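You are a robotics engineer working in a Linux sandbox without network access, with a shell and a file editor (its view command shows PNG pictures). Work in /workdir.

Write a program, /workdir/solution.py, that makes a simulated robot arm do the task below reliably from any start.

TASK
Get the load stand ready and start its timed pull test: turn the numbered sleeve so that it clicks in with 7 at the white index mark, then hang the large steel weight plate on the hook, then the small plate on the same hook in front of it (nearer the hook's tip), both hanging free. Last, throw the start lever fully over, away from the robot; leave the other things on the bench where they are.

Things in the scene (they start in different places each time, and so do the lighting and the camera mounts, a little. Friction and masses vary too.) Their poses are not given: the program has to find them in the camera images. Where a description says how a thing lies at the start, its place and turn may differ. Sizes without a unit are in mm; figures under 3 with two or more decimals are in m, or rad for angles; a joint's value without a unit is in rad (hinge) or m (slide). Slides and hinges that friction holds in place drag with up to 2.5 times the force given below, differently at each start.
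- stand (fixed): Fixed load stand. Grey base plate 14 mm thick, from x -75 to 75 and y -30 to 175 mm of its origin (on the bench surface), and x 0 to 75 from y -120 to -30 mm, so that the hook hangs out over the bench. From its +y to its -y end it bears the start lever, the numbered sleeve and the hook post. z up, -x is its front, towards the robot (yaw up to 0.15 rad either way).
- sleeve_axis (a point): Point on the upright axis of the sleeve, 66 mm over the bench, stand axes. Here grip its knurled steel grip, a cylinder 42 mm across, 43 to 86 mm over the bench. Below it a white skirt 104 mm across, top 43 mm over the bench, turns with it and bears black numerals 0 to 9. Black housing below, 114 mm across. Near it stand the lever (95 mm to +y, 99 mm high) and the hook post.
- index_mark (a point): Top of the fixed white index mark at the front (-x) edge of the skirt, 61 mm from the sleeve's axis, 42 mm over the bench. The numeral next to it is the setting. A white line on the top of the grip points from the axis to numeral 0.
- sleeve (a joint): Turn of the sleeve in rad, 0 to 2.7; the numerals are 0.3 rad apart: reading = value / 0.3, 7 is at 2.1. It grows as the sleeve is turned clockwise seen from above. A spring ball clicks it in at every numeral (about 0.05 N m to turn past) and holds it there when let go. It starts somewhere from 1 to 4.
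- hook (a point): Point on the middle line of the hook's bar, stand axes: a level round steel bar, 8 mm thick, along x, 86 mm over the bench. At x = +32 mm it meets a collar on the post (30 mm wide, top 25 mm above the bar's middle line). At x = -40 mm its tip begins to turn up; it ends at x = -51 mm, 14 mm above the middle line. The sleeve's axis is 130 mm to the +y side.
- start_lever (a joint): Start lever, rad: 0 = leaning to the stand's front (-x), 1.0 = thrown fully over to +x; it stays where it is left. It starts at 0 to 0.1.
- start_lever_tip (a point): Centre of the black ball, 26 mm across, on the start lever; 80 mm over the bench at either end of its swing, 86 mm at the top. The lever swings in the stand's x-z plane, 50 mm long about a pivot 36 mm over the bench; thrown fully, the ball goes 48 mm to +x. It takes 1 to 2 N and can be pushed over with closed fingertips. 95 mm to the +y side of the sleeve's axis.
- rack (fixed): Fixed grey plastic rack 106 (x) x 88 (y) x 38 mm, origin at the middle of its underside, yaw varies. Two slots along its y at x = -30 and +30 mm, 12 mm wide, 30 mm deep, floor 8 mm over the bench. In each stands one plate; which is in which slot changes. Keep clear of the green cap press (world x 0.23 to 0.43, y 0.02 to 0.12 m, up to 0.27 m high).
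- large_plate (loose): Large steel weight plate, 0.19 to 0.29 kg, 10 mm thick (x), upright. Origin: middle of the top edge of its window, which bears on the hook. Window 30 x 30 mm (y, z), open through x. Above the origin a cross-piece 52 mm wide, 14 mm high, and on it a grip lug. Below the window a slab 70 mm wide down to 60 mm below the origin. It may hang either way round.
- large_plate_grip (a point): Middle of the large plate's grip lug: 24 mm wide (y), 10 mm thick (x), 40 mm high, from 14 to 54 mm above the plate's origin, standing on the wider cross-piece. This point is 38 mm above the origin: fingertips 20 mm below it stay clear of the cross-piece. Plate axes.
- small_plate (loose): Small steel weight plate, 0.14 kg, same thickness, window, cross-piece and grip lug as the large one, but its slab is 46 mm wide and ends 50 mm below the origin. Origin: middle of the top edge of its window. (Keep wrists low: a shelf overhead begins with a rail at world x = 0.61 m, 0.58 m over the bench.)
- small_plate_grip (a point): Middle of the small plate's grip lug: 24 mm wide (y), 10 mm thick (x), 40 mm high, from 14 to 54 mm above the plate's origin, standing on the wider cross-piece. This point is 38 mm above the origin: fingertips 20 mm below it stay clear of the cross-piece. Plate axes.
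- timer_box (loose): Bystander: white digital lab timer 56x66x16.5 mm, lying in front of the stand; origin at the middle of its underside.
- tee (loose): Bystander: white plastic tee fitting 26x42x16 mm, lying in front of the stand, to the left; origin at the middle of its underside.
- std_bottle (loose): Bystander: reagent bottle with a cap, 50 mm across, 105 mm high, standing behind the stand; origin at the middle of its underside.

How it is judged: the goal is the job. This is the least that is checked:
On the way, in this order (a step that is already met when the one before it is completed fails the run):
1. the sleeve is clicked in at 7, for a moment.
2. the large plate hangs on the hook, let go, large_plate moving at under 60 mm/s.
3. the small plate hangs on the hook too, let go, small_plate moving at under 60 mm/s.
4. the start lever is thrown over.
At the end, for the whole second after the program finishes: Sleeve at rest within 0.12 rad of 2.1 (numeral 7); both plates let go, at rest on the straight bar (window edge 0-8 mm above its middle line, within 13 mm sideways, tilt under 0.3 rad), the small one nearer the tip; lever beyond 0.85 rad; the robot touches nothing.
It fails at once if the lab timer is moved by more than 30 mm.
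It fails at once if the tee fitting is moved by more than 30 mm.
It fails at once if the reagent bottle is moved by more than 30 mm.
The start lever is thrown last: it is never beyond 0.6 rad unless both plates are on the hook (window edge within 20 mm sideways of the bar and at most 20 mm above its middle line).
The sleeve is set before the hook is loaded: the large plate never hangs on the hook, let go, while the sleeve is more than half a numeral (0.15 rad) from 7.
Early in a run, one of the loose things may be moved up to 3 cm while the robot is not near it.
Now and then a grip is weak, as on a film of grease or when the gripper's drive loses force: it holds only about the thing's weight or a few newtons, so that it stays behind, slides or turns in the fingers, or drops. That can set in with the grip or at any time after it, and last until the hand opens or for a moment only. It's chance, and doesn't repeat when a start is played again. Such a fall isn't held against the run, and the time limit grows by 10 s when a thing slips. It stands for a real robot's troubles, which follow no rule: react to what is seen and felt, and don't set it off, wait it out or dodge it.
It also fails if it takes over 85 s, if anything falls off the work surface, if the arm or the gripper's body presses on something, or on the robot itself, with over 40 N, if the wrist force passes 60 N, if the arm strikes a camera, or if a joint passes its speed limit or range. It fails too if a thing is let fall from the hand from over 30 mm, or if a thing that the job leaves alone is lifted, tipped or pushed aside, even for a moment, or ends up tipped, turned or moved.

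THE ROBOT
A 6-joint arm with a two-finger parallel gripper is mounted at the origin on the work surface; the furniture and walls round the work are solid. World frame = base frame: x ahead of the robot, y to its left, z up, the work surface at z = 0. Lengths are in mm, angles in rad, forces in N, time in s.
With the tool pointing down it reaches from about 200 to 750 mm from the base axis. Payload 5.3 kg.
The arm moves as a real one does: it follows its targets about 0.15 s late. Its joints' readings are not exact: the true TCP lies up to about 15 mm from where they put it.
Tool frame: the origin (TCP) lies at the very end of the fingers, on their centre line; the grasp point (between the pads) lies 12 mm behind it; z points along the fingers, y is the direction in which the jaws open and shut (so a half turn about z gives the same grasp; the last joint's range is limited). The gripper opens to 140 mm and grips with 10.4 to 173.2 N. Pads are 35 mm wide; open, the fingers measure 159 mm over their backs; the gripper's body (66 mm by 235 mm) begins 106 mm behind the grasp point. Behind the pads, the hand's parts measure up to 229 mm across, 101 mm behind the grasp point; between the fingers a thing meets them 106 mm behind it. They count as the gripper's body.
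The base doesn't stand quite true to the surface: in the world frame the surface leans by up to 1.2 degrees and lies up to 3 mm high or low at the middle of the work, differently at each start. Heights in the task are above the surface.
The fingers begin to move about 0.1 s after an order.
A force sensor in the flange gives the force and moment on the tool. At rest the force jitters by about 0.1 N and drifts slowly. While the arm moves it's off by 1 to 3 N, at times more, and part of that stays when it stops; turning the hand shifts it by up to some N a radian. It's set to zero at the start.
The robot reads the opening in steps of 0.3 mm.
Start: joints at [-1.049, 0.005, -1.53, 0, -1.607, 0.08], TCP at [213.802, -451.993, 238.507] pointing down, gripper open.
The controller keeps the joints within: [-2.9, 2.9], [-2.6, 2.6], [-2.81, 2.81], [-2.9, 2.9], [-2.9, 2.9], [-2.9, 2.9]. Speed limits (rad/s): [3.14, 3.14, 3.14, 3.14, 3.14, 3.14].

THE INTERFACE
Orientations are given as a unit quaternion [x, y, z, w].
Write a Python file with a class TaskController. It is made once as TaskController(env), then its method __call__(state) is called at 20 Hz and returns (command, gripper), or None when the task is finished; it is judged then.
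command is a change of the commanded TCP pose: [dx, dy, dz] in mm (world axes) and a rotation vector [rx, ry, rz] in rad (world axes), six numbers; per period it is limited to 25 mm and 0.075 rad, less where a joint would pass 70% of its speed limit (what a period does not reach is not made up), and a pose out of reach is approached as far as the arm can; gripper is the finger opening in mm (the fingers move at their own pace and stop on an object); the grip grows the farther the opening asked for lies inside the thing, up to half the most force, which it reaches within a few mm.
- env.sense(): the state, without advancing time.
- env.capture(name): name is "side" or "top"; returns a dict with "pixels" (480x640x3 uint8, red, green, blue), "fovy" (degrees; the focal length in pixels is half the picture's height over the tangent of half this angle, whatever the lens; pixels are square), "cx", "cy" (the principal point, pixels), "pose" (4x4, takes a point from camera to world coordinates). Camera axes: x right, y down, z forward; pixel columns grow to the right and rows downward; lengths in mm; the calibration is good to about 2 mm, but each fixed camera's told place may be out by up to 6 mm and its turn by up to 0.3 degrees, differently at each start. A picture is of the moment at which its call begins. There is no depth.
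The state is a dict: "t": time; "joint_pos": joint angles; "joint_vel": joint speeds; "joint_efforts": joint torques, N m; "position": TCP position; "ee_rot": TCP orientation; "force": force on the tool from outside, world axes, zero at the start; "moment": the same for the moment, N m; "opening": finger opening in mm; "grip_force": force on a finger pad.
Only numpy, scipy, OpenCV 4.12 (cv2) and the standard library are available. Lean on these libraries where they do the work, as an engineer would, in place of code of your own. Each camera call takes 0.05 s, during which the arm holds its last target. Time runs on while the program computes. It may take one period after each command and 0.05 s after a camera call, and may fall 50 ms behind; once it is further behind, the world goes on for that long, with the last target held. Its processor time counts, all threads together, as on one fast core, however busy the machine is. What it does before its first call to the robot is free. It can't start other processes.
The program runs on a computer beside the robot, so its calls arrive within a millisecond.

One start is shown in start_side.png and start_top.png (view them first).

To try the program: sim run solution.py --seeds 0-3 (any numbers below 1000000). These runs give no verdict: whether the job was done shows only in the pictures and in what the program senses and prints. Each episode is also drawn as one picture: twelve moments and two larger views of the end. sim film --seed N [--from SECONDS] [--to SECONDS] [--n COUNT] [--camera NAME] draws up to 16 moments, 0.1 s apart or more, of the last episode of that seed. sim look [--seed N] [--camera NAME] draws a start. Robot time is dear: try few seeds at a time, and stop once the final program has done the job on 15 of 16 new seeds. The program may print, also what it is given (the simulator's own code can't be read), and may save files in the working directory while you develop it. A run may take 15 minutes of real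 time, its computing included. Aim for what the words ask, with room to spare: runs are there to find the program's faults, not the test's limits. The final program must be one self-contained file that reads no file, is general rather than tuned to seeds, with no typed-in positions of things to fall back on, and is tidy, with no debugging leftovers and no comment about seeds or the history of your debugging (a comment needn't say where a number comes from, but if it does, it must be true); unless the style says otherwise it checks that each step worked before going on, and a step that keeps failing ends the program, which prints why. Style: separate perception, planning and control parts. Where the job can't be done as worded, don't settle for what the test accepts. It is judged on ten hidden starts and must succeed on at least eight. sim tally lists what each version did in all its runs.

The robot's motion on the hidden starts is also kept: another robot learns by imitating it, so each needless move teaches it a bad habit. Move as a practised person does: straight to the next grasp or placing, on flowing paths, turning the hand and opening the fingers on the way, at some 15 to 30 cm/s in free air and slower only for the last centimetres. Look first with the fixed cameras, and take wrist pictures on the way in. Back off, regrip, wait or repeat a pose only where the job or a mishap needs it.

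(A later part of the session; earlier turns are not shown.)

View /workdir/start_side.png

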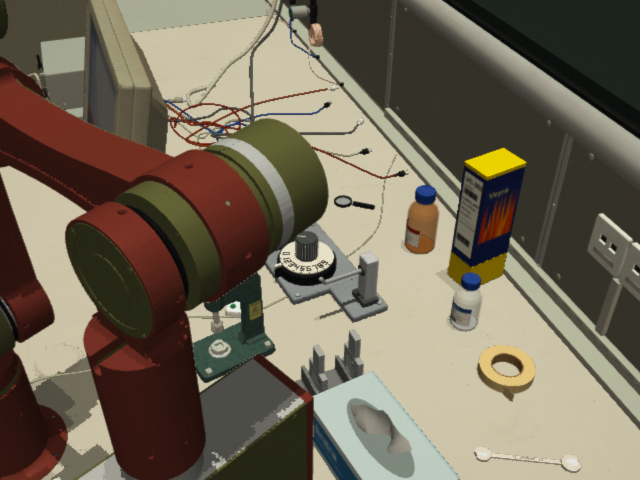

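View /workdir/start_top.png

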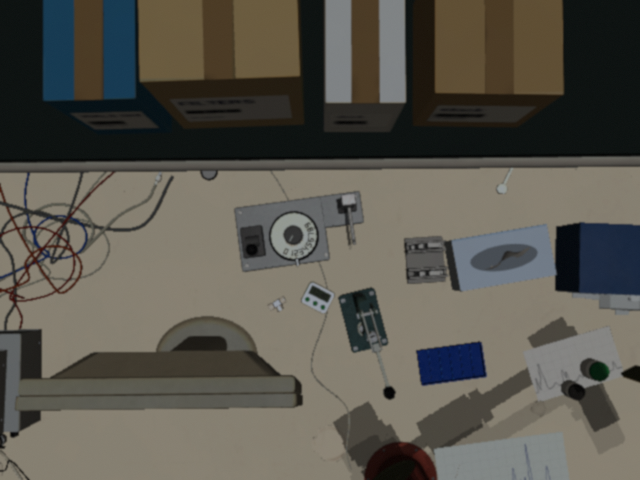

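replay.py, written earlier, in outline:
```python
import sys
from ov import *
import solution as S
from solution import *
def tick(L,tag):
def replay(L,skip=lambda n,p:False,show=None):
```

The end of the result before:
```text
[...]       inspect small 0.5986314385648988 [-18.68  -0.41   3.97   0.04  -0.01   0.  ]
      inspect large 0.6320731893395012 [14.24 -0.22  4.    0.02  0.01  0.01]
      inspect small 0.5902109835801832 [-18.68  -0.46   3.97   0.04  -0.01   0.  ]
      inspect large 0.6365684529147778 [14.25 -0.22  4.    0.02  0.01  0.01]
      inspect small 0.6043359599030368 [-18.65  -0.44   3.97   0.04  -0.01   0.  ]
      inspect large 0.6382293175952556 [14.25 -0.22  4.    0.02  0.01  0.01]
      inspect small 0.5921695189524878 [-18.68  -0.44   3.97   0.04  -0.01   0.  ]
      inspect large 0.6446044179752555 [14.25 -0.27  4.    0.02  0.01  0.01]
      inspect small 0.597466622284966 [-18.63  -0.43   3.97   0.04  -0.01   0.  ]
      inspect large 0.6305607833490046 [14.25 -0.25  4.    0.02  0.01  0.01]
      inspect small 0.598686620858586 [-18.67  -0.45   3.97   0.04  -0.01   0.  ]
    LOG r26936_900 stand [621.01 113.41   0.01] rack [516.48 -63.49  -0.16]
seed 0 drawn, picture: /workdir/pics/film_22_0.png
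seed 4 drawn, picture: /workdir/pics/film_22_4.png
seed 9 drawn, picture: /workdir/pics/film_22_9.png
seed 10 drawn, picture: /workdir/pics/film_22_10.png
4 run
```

```bash
cd /workdir; cat > held.py <<'E'
from replay import *
O=[]
for n in sys.argv[1:]:
    L=pickle.load(open('data/%s.pkl'%n,'rb'))
    for cam,c,st,sn in L['pics']:
        sc=Scene();sc.x,sc.cov,sc.mounts=sn
        for name in PLATES:
            if cam=='side' and sc.mounts.get(name,[0])[0]=='hand':
                p=Picture(cam,c,st);T,P,A=sc.in_view(name,p);uv=p.project(apply(T,P));m=p.project(T[:3,3]).astype(int);cc=dict(c,pose=np.eye(4))
                O+=[np.vstack([zoom(c['pixels'],m[0]-25,m[1]-40,50,85,6,.75,False),overlay(cc,[(apply(T,P)[::2],(0,255,0))],m[0]-25,m[1]-40,50,85,6,.75)])]
save('a',grid(O[:14],7))
E
python3 held.py r26910_894 r26905_896 r26918_898; cat > t8.py <<'E'
from replay import *
for n in sys.argv[1:]:
    L=pickle.load(open('data/%s.pkl'%n,'rb'));rd=[];t0=tick(L,'knob1')['t']
    for cam,c,st,sn in L['pics']:
        if st['t']>t0:
            s2=Scene();s2.x,s2.cov,s2.mounts=sn;r=read_sleeve(s2,Picture(cam,c,st));rd.append(cam[0]+('%.2f'%r if r else '-'))
    print(*rd[:14])
E
python3 t8.py r26910_894 r26905_896 r26918_898 r26936_900
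```

View /workdir/pics/a.png

```text
s2.13 t- s2.13 t2.09 s- s- t2.09 s- s2.13 s2.13 t2.09 s2.13 s2.13 t2.09
s2.15 t- s2.13 t2.09 s2.13 s2.13 t2.09 s2.13 s2.13 s2.13 t-
s2.15 t- s2.13 t2.11 s2.15 s2.15 t2.11 s- s2.13 s2.15 t2.09 s2.15 s2.15 t2.09
s2.13 t- s- t2.11 s- s- t2.09 s- s2.11 s2.11 t2.09 s2.13 s- t2.09
```

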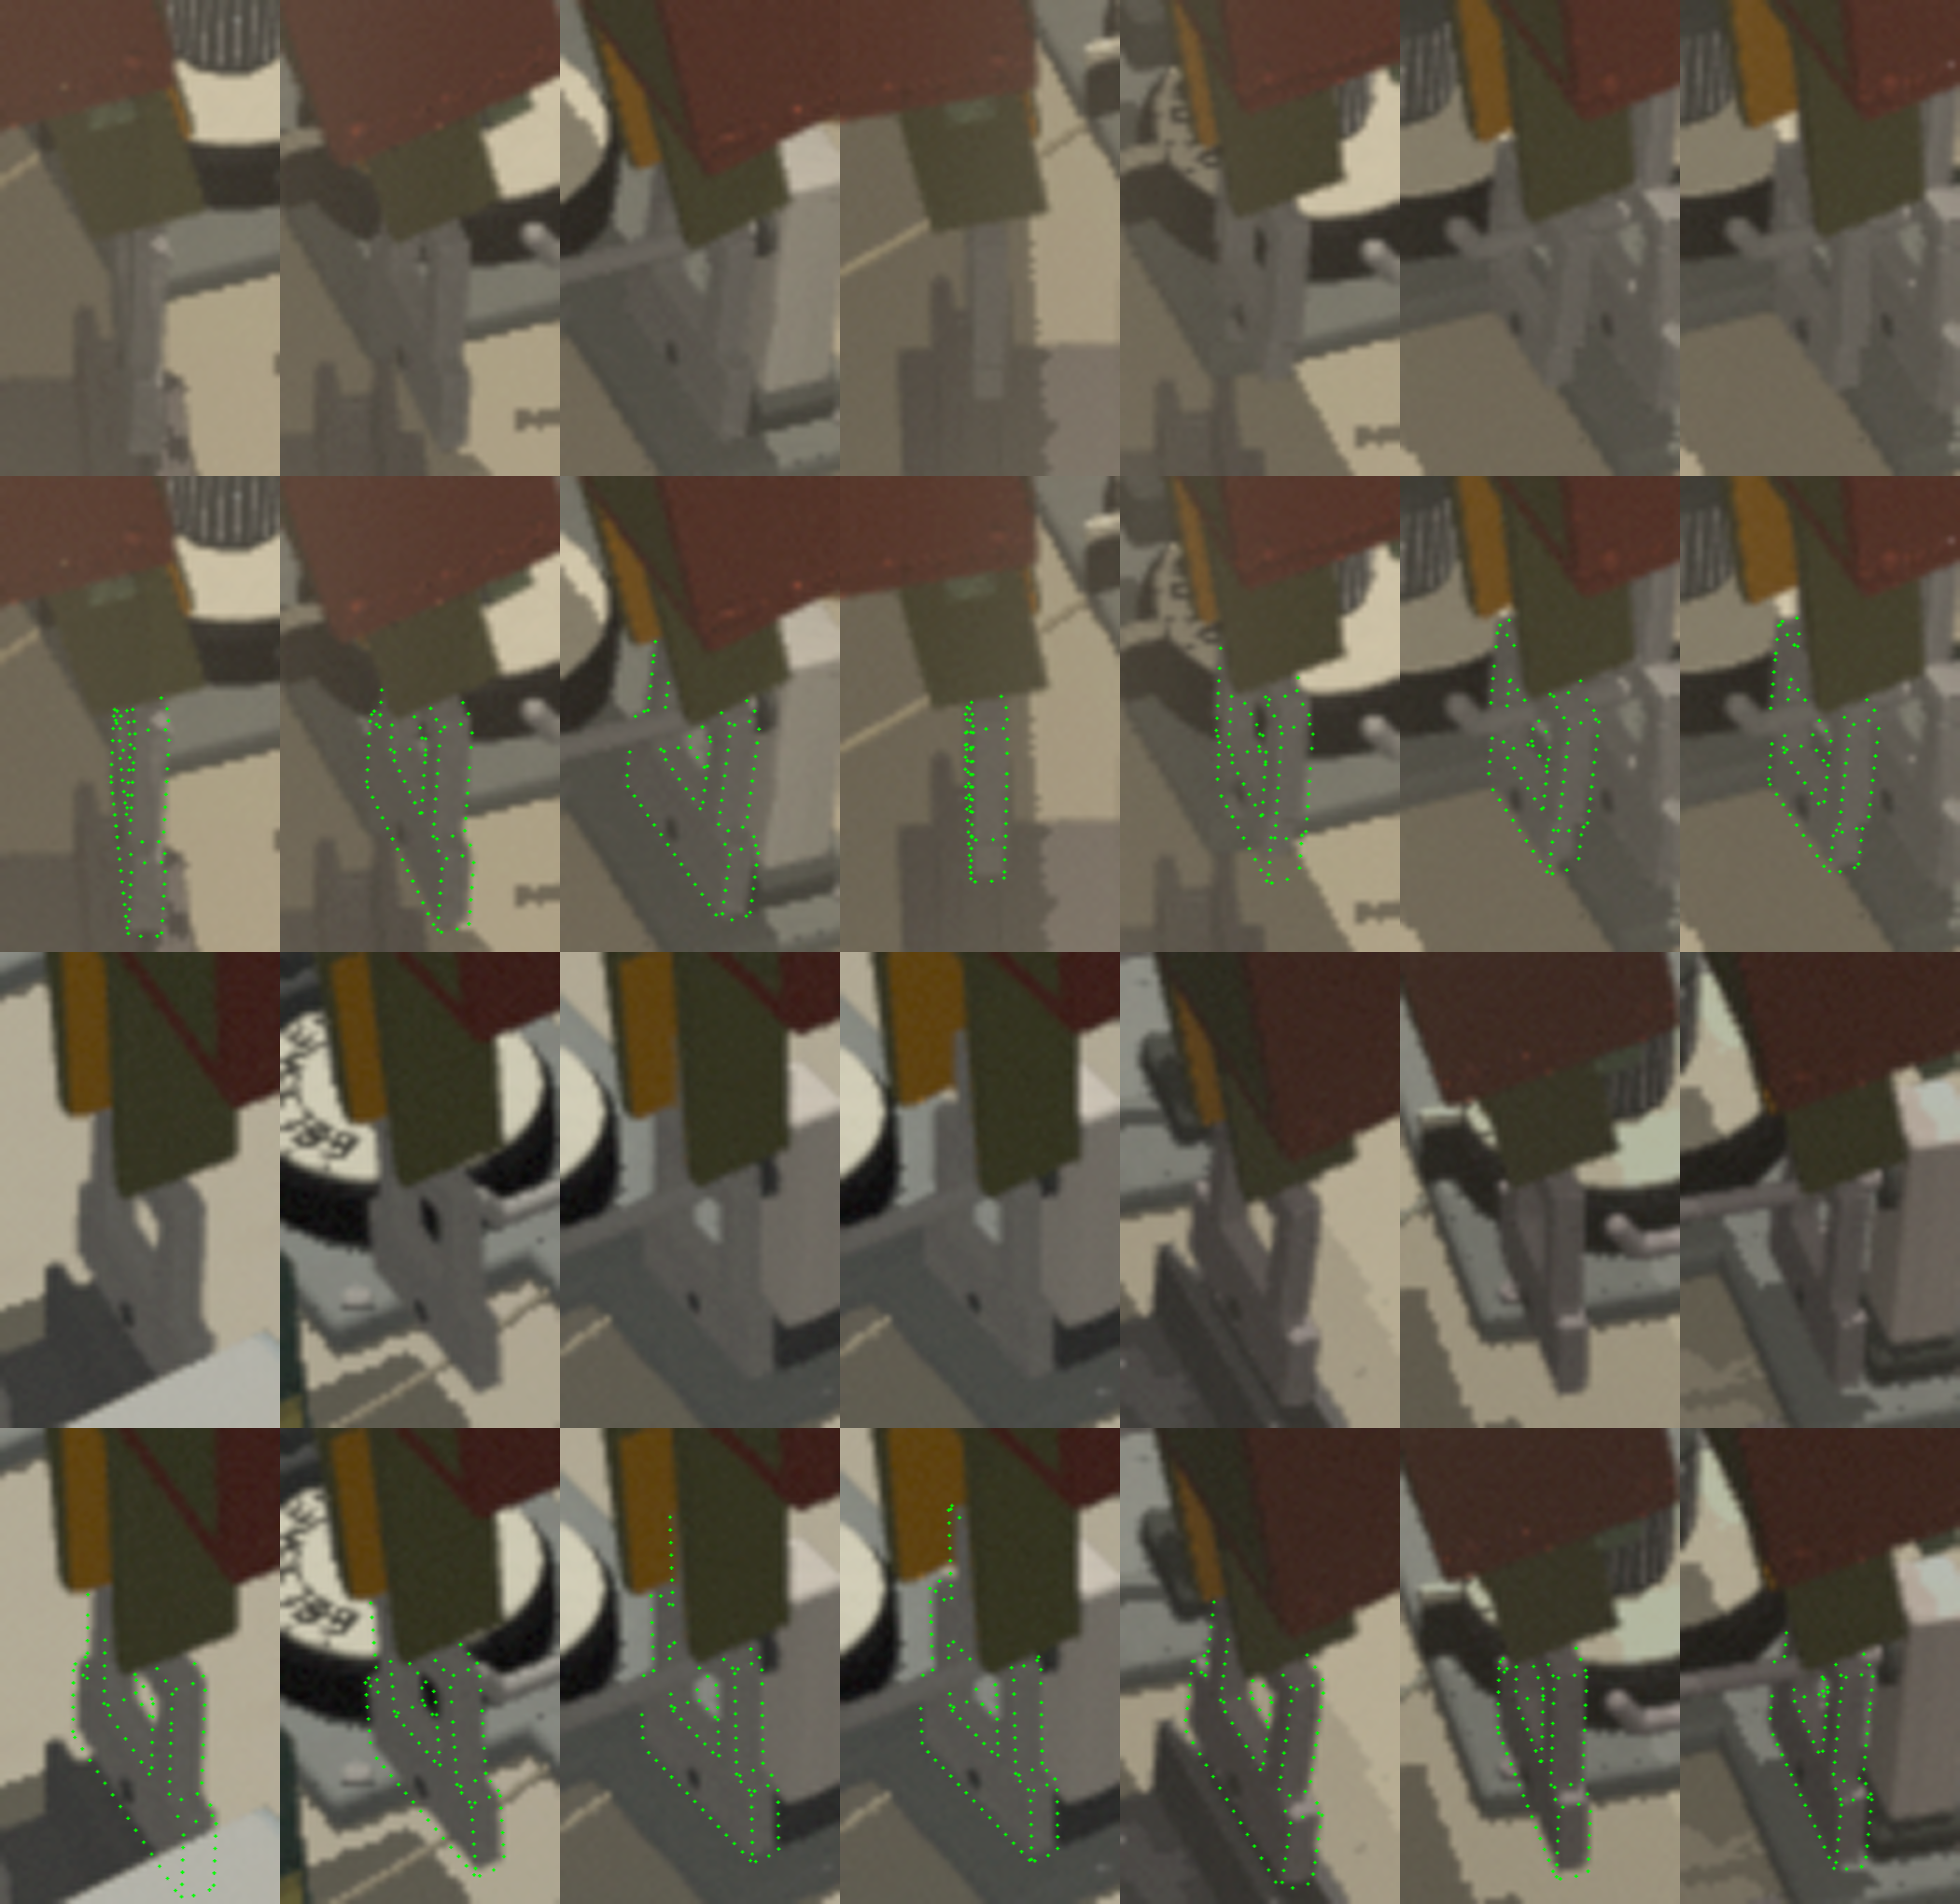

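```bash
cd /workdir; cat > t9.py <<'E'
from replay import *
import glob
def maps_of(p,corner,size,soft,blur):
    patch = p.patch(corner, size)
    if blur: patch=cv2.GaussianBlur(patch,(0,0),blur)
    patch=np.log(patch + 25)
    gx, gy = cv2.Sobel(patch, -1, 1, 0, scale=1 / 8), cv2.Sobel(patch, -1, 0, 1, scale=1 / 8)
    mean = np.full((1, 3), 1 / 3, np.float32)
    xx, xy, yy = (cv2.transform(product, mean) for product in (gx * gx, gx * gy, gy * gy))
    total = xx + yy + soft ** 2
    a, b = (xx - yy) / total, 2 * xy / total
    return [np.maximum(a * float(np.cos(k * np.pi / 4)) + b * float(np.sin(k * np.pi / 4)), -0.3) for k in range(8)],(xx+yy)/total
sl=np.arange(-16,25,2.);C=[]
for f in sorted(glob.glob('data/r*.pkl')):
    L=pickle.load(open(f,'rb'));lugs=[min(L['ticks'],key=lambda k:abs(k['t']-b)) for a,b in L['notes'] if a=='lug'];first={}
    for cam,c,st,sn in L['pics']:
        sc=Scene();sc.x,sc.cov,sc.mounts=[v.copy() for v in sn]
        for name in PLATES:
            if cam=='side' and sc.mounts.get(name,[0])[0]=='hand' and st['opening']<25:
                hold=first.setdefault(name,sc.mounts[name][1]);p=Picture(cam,c,st);sc.observe('hand',p);H=[]
                for s in sl:
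                    sc.put(name,'hand',hold@pose(-s*UP),np.zeros(6));T,P,A=sc.in_view(name,p);uv,n,_=p.edge_lines(T,P,A)
                    Q=lattice([-5,0,5],np.arange(-35,36,3.),np.arange(-60,55,3.));Q=np.vstack([Q,lattice([0],[-35,-26,-23,-12],np.arange(-60,55,3.))]);Q=Q[abs(np.min([q.distance(Q) for q in PLATES[name].solids],0))<.05];cm=sc.camera(p);W=apply(cm@T,Q);v=np.ones(len(Q),bool)
                    for q in sc.screens(None,st): v&=~q.hides(cm[:3,3],W)
                    iv=p.project(apply(T,Q[v]));iv=iv[np.linalg.norm(iv[:,None]-uv,axis=2).min(1)>1.6];H.append((uv,n,iv))
                C.append((f[5:-4],name,p,H))
print(len(C))
for soft,blur,wi,base,r in [(.025,.7,0,0,2),(.025,.7,0,0,1),(.012,.7,0,0,1),(.012,0,0,0,1),(.007,.5,0,0,1),(.012,.5,.3,0,1),(.012,.5,.6,0,1),(.012,.5,0,.2,1),(.012,.5,0,.3,1),(.012,.5,.3,.3,1),(.007,.5,.3,.3,1)]:
    E=[];M=[];B=[]
    for f,name,p,H in C:
        reach=np.array([r,r]);corner,size=window(np.vstack([h[0] for h in H]),reach+3);m,g=maps_of(p,corner,size,soft,blur)
        s=np.array([((edge_scores(m,corner,uv,n,reach)-base)*(len(uv)/len(H[8][0]) if base else 1)-(wi*shift_scores(g,corner,iv,reach) if len(iv)>3 else 0)).max() for uv,n,iv in H])
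        E.append(sl[s.argmax()]);M.append(s[abs(sl)<=2].max()-s[abs(sl)>=6].max());B.append(s.max())
    print(soft,blur,wi,base,r,'bad',sum(abs(np.array(E))>2),np.array(E).astype(int),np.sort(M)[[0,1,2,3,len(M)//2]],np.sort(B)[[0,1,len(M)//2]])
E
python3 t9.py
```

```text
34
0.025 0.7 0 0 2 bad 34 [ -6  -8  -8 -10  24  -8  -8  -8  -6 -12  -4 -12  -8  -6 -16   6  -6  -6 -14  -6  -6  -6 -10  -4  -6  -4   6  -4  -6  -8 -10  -4 -16   4] [-0.08 -0.05 -0.05 -0.05 -0.02] [0.28 0.31 0.45]
0.025 0.7 0 0 1 bad 26 [ -4  -2  -6  -6  24  -6  -6  -6  -4 -12  -4 -10  -4  -2 -12   0  -8  -2 -14  -4  -4   2  -8  -4  -2  -2  -6  -2  -4  -4 -10  -4 -16   4] [-0.08 -0.04 -0.04 -0.04 -0.  ] [0.28 0.3  0.44]
0.012 0.7 0 0 1 bad 23 [ -4  -2  -6  -8   2  -6  -6  -6  -4 -12  -4   0  -4  -2 -12   0  -8  -2 -14  -4  -4   2  -4  -4  -2  -4   2  -2  -4  -6 -10  -4 -16   2] [-0.08 -0.06 -0.05 -0.05  0.  ] [0.35 0.38 0.51]
0.012 0 0 0 1 bad 23 [ -6  -2  -6  -6   2  -6  -6  -6  -4   0  -2  -2  -4  -4   0  -2  -2  -2  -4  -6  -4  -4  -4  -4  -4  -4   2  -4  -4  -6 -10  -4 -14   2] [-0.07 -0.06 -0.06 -0.05  0.01] [0.38 0.43 0.55]
0.007 0.5 0 0 1 bad 24 [ -4  -8  -6  -6   2  -6  -6  -6  -4   0  -4  -2  -4  -4 -14   0  -2  -2 -14  -6  -4   2  -4  -4  -6  -4   2  -2  -4  -6 -10  -4 -14   2] [-0.08 -0.06 -0.05 -0.05  0.01] [0.39 0.45 0.56]
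0.012 0.5 0.3 0 1 bad 27 [ -6  -8  -6  -6   0  -6  -6  -6  -4   2   2 -12  -4  -2 -14   4  -8  -2  -8  -6  -4  -4  -4  -4  -6  -4   2  -4  -4  -6 -10  -4   4   2] [-0.07 -0.06 -0.04 -0.04 -0.  ] [0.18 0.25 0.38]
0.012 0.5 0.6 0 1 bad 25 [ -6  -8  -8  -8   0  -6  -6  -8  -4   2   2 -12  -4  -2  -6   4  -6  -2  -8  -8  -4  -4  -2  -4  -6  -4   2  -4  -4  -6   0  -4   4  -2] [-0.08 -0.07 -0.05 -0.03  0.  ] [-0.    0.06  0.2 ]
0.012 0.5 0 0.2 1 bad 18 [  2  -2   2  -6  10  24  -6  -6  -4   2   2   0  -4   2   0   4   2  -2  -4   2  -4   2  18  -4  20  -4   2  -2  -2   2 -10  -4 -14   4] [-0.05 -0.04 -0.03 -0.02  0.01] [0.17 0.22 0.32]
0.012 0.5 0 0.3 1 bad 19 [  2  -2  -4  -6   2  -6  -6  -6  -4   2   2   0  -4  -2   0   4   2  -2  -4  -6  -4   2  -4  -4  12  -4   2  -2  -2  -2 -10  -4 -14   4] [-0.04 -0.03 -0.02 -0.02  0.01] [0.06 0.12 0.22]
0.012 0.5 0.3 0.3 1 bad 19 [-6 -2 -6 -6  0 -6 -6 -6 -4  2  2  0 -4 -2  0  4  2 -2 -4 -6 -4  2 -2 -4 12 -4  2 -2 -4 -6  0 -4  4  2] [-0.05 -0.04 -0.03 -0.02  0.02] [-0.12 -0.06  0.06]
0.007 0.5 0.3 0.3 1 bad 18 [ 2 -2 -6 -6  0 -6 -6 -6 -4  2  2  0 -4 -2  0  4  2 -2 -4 -6 -4  2 -2 -4 12 -4  2 -2 -4 -6  0 -4  4  2] [-0.04 -0.04 -0.04 -0.02  0.02] [-0.13 -0.08  0.03]
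```

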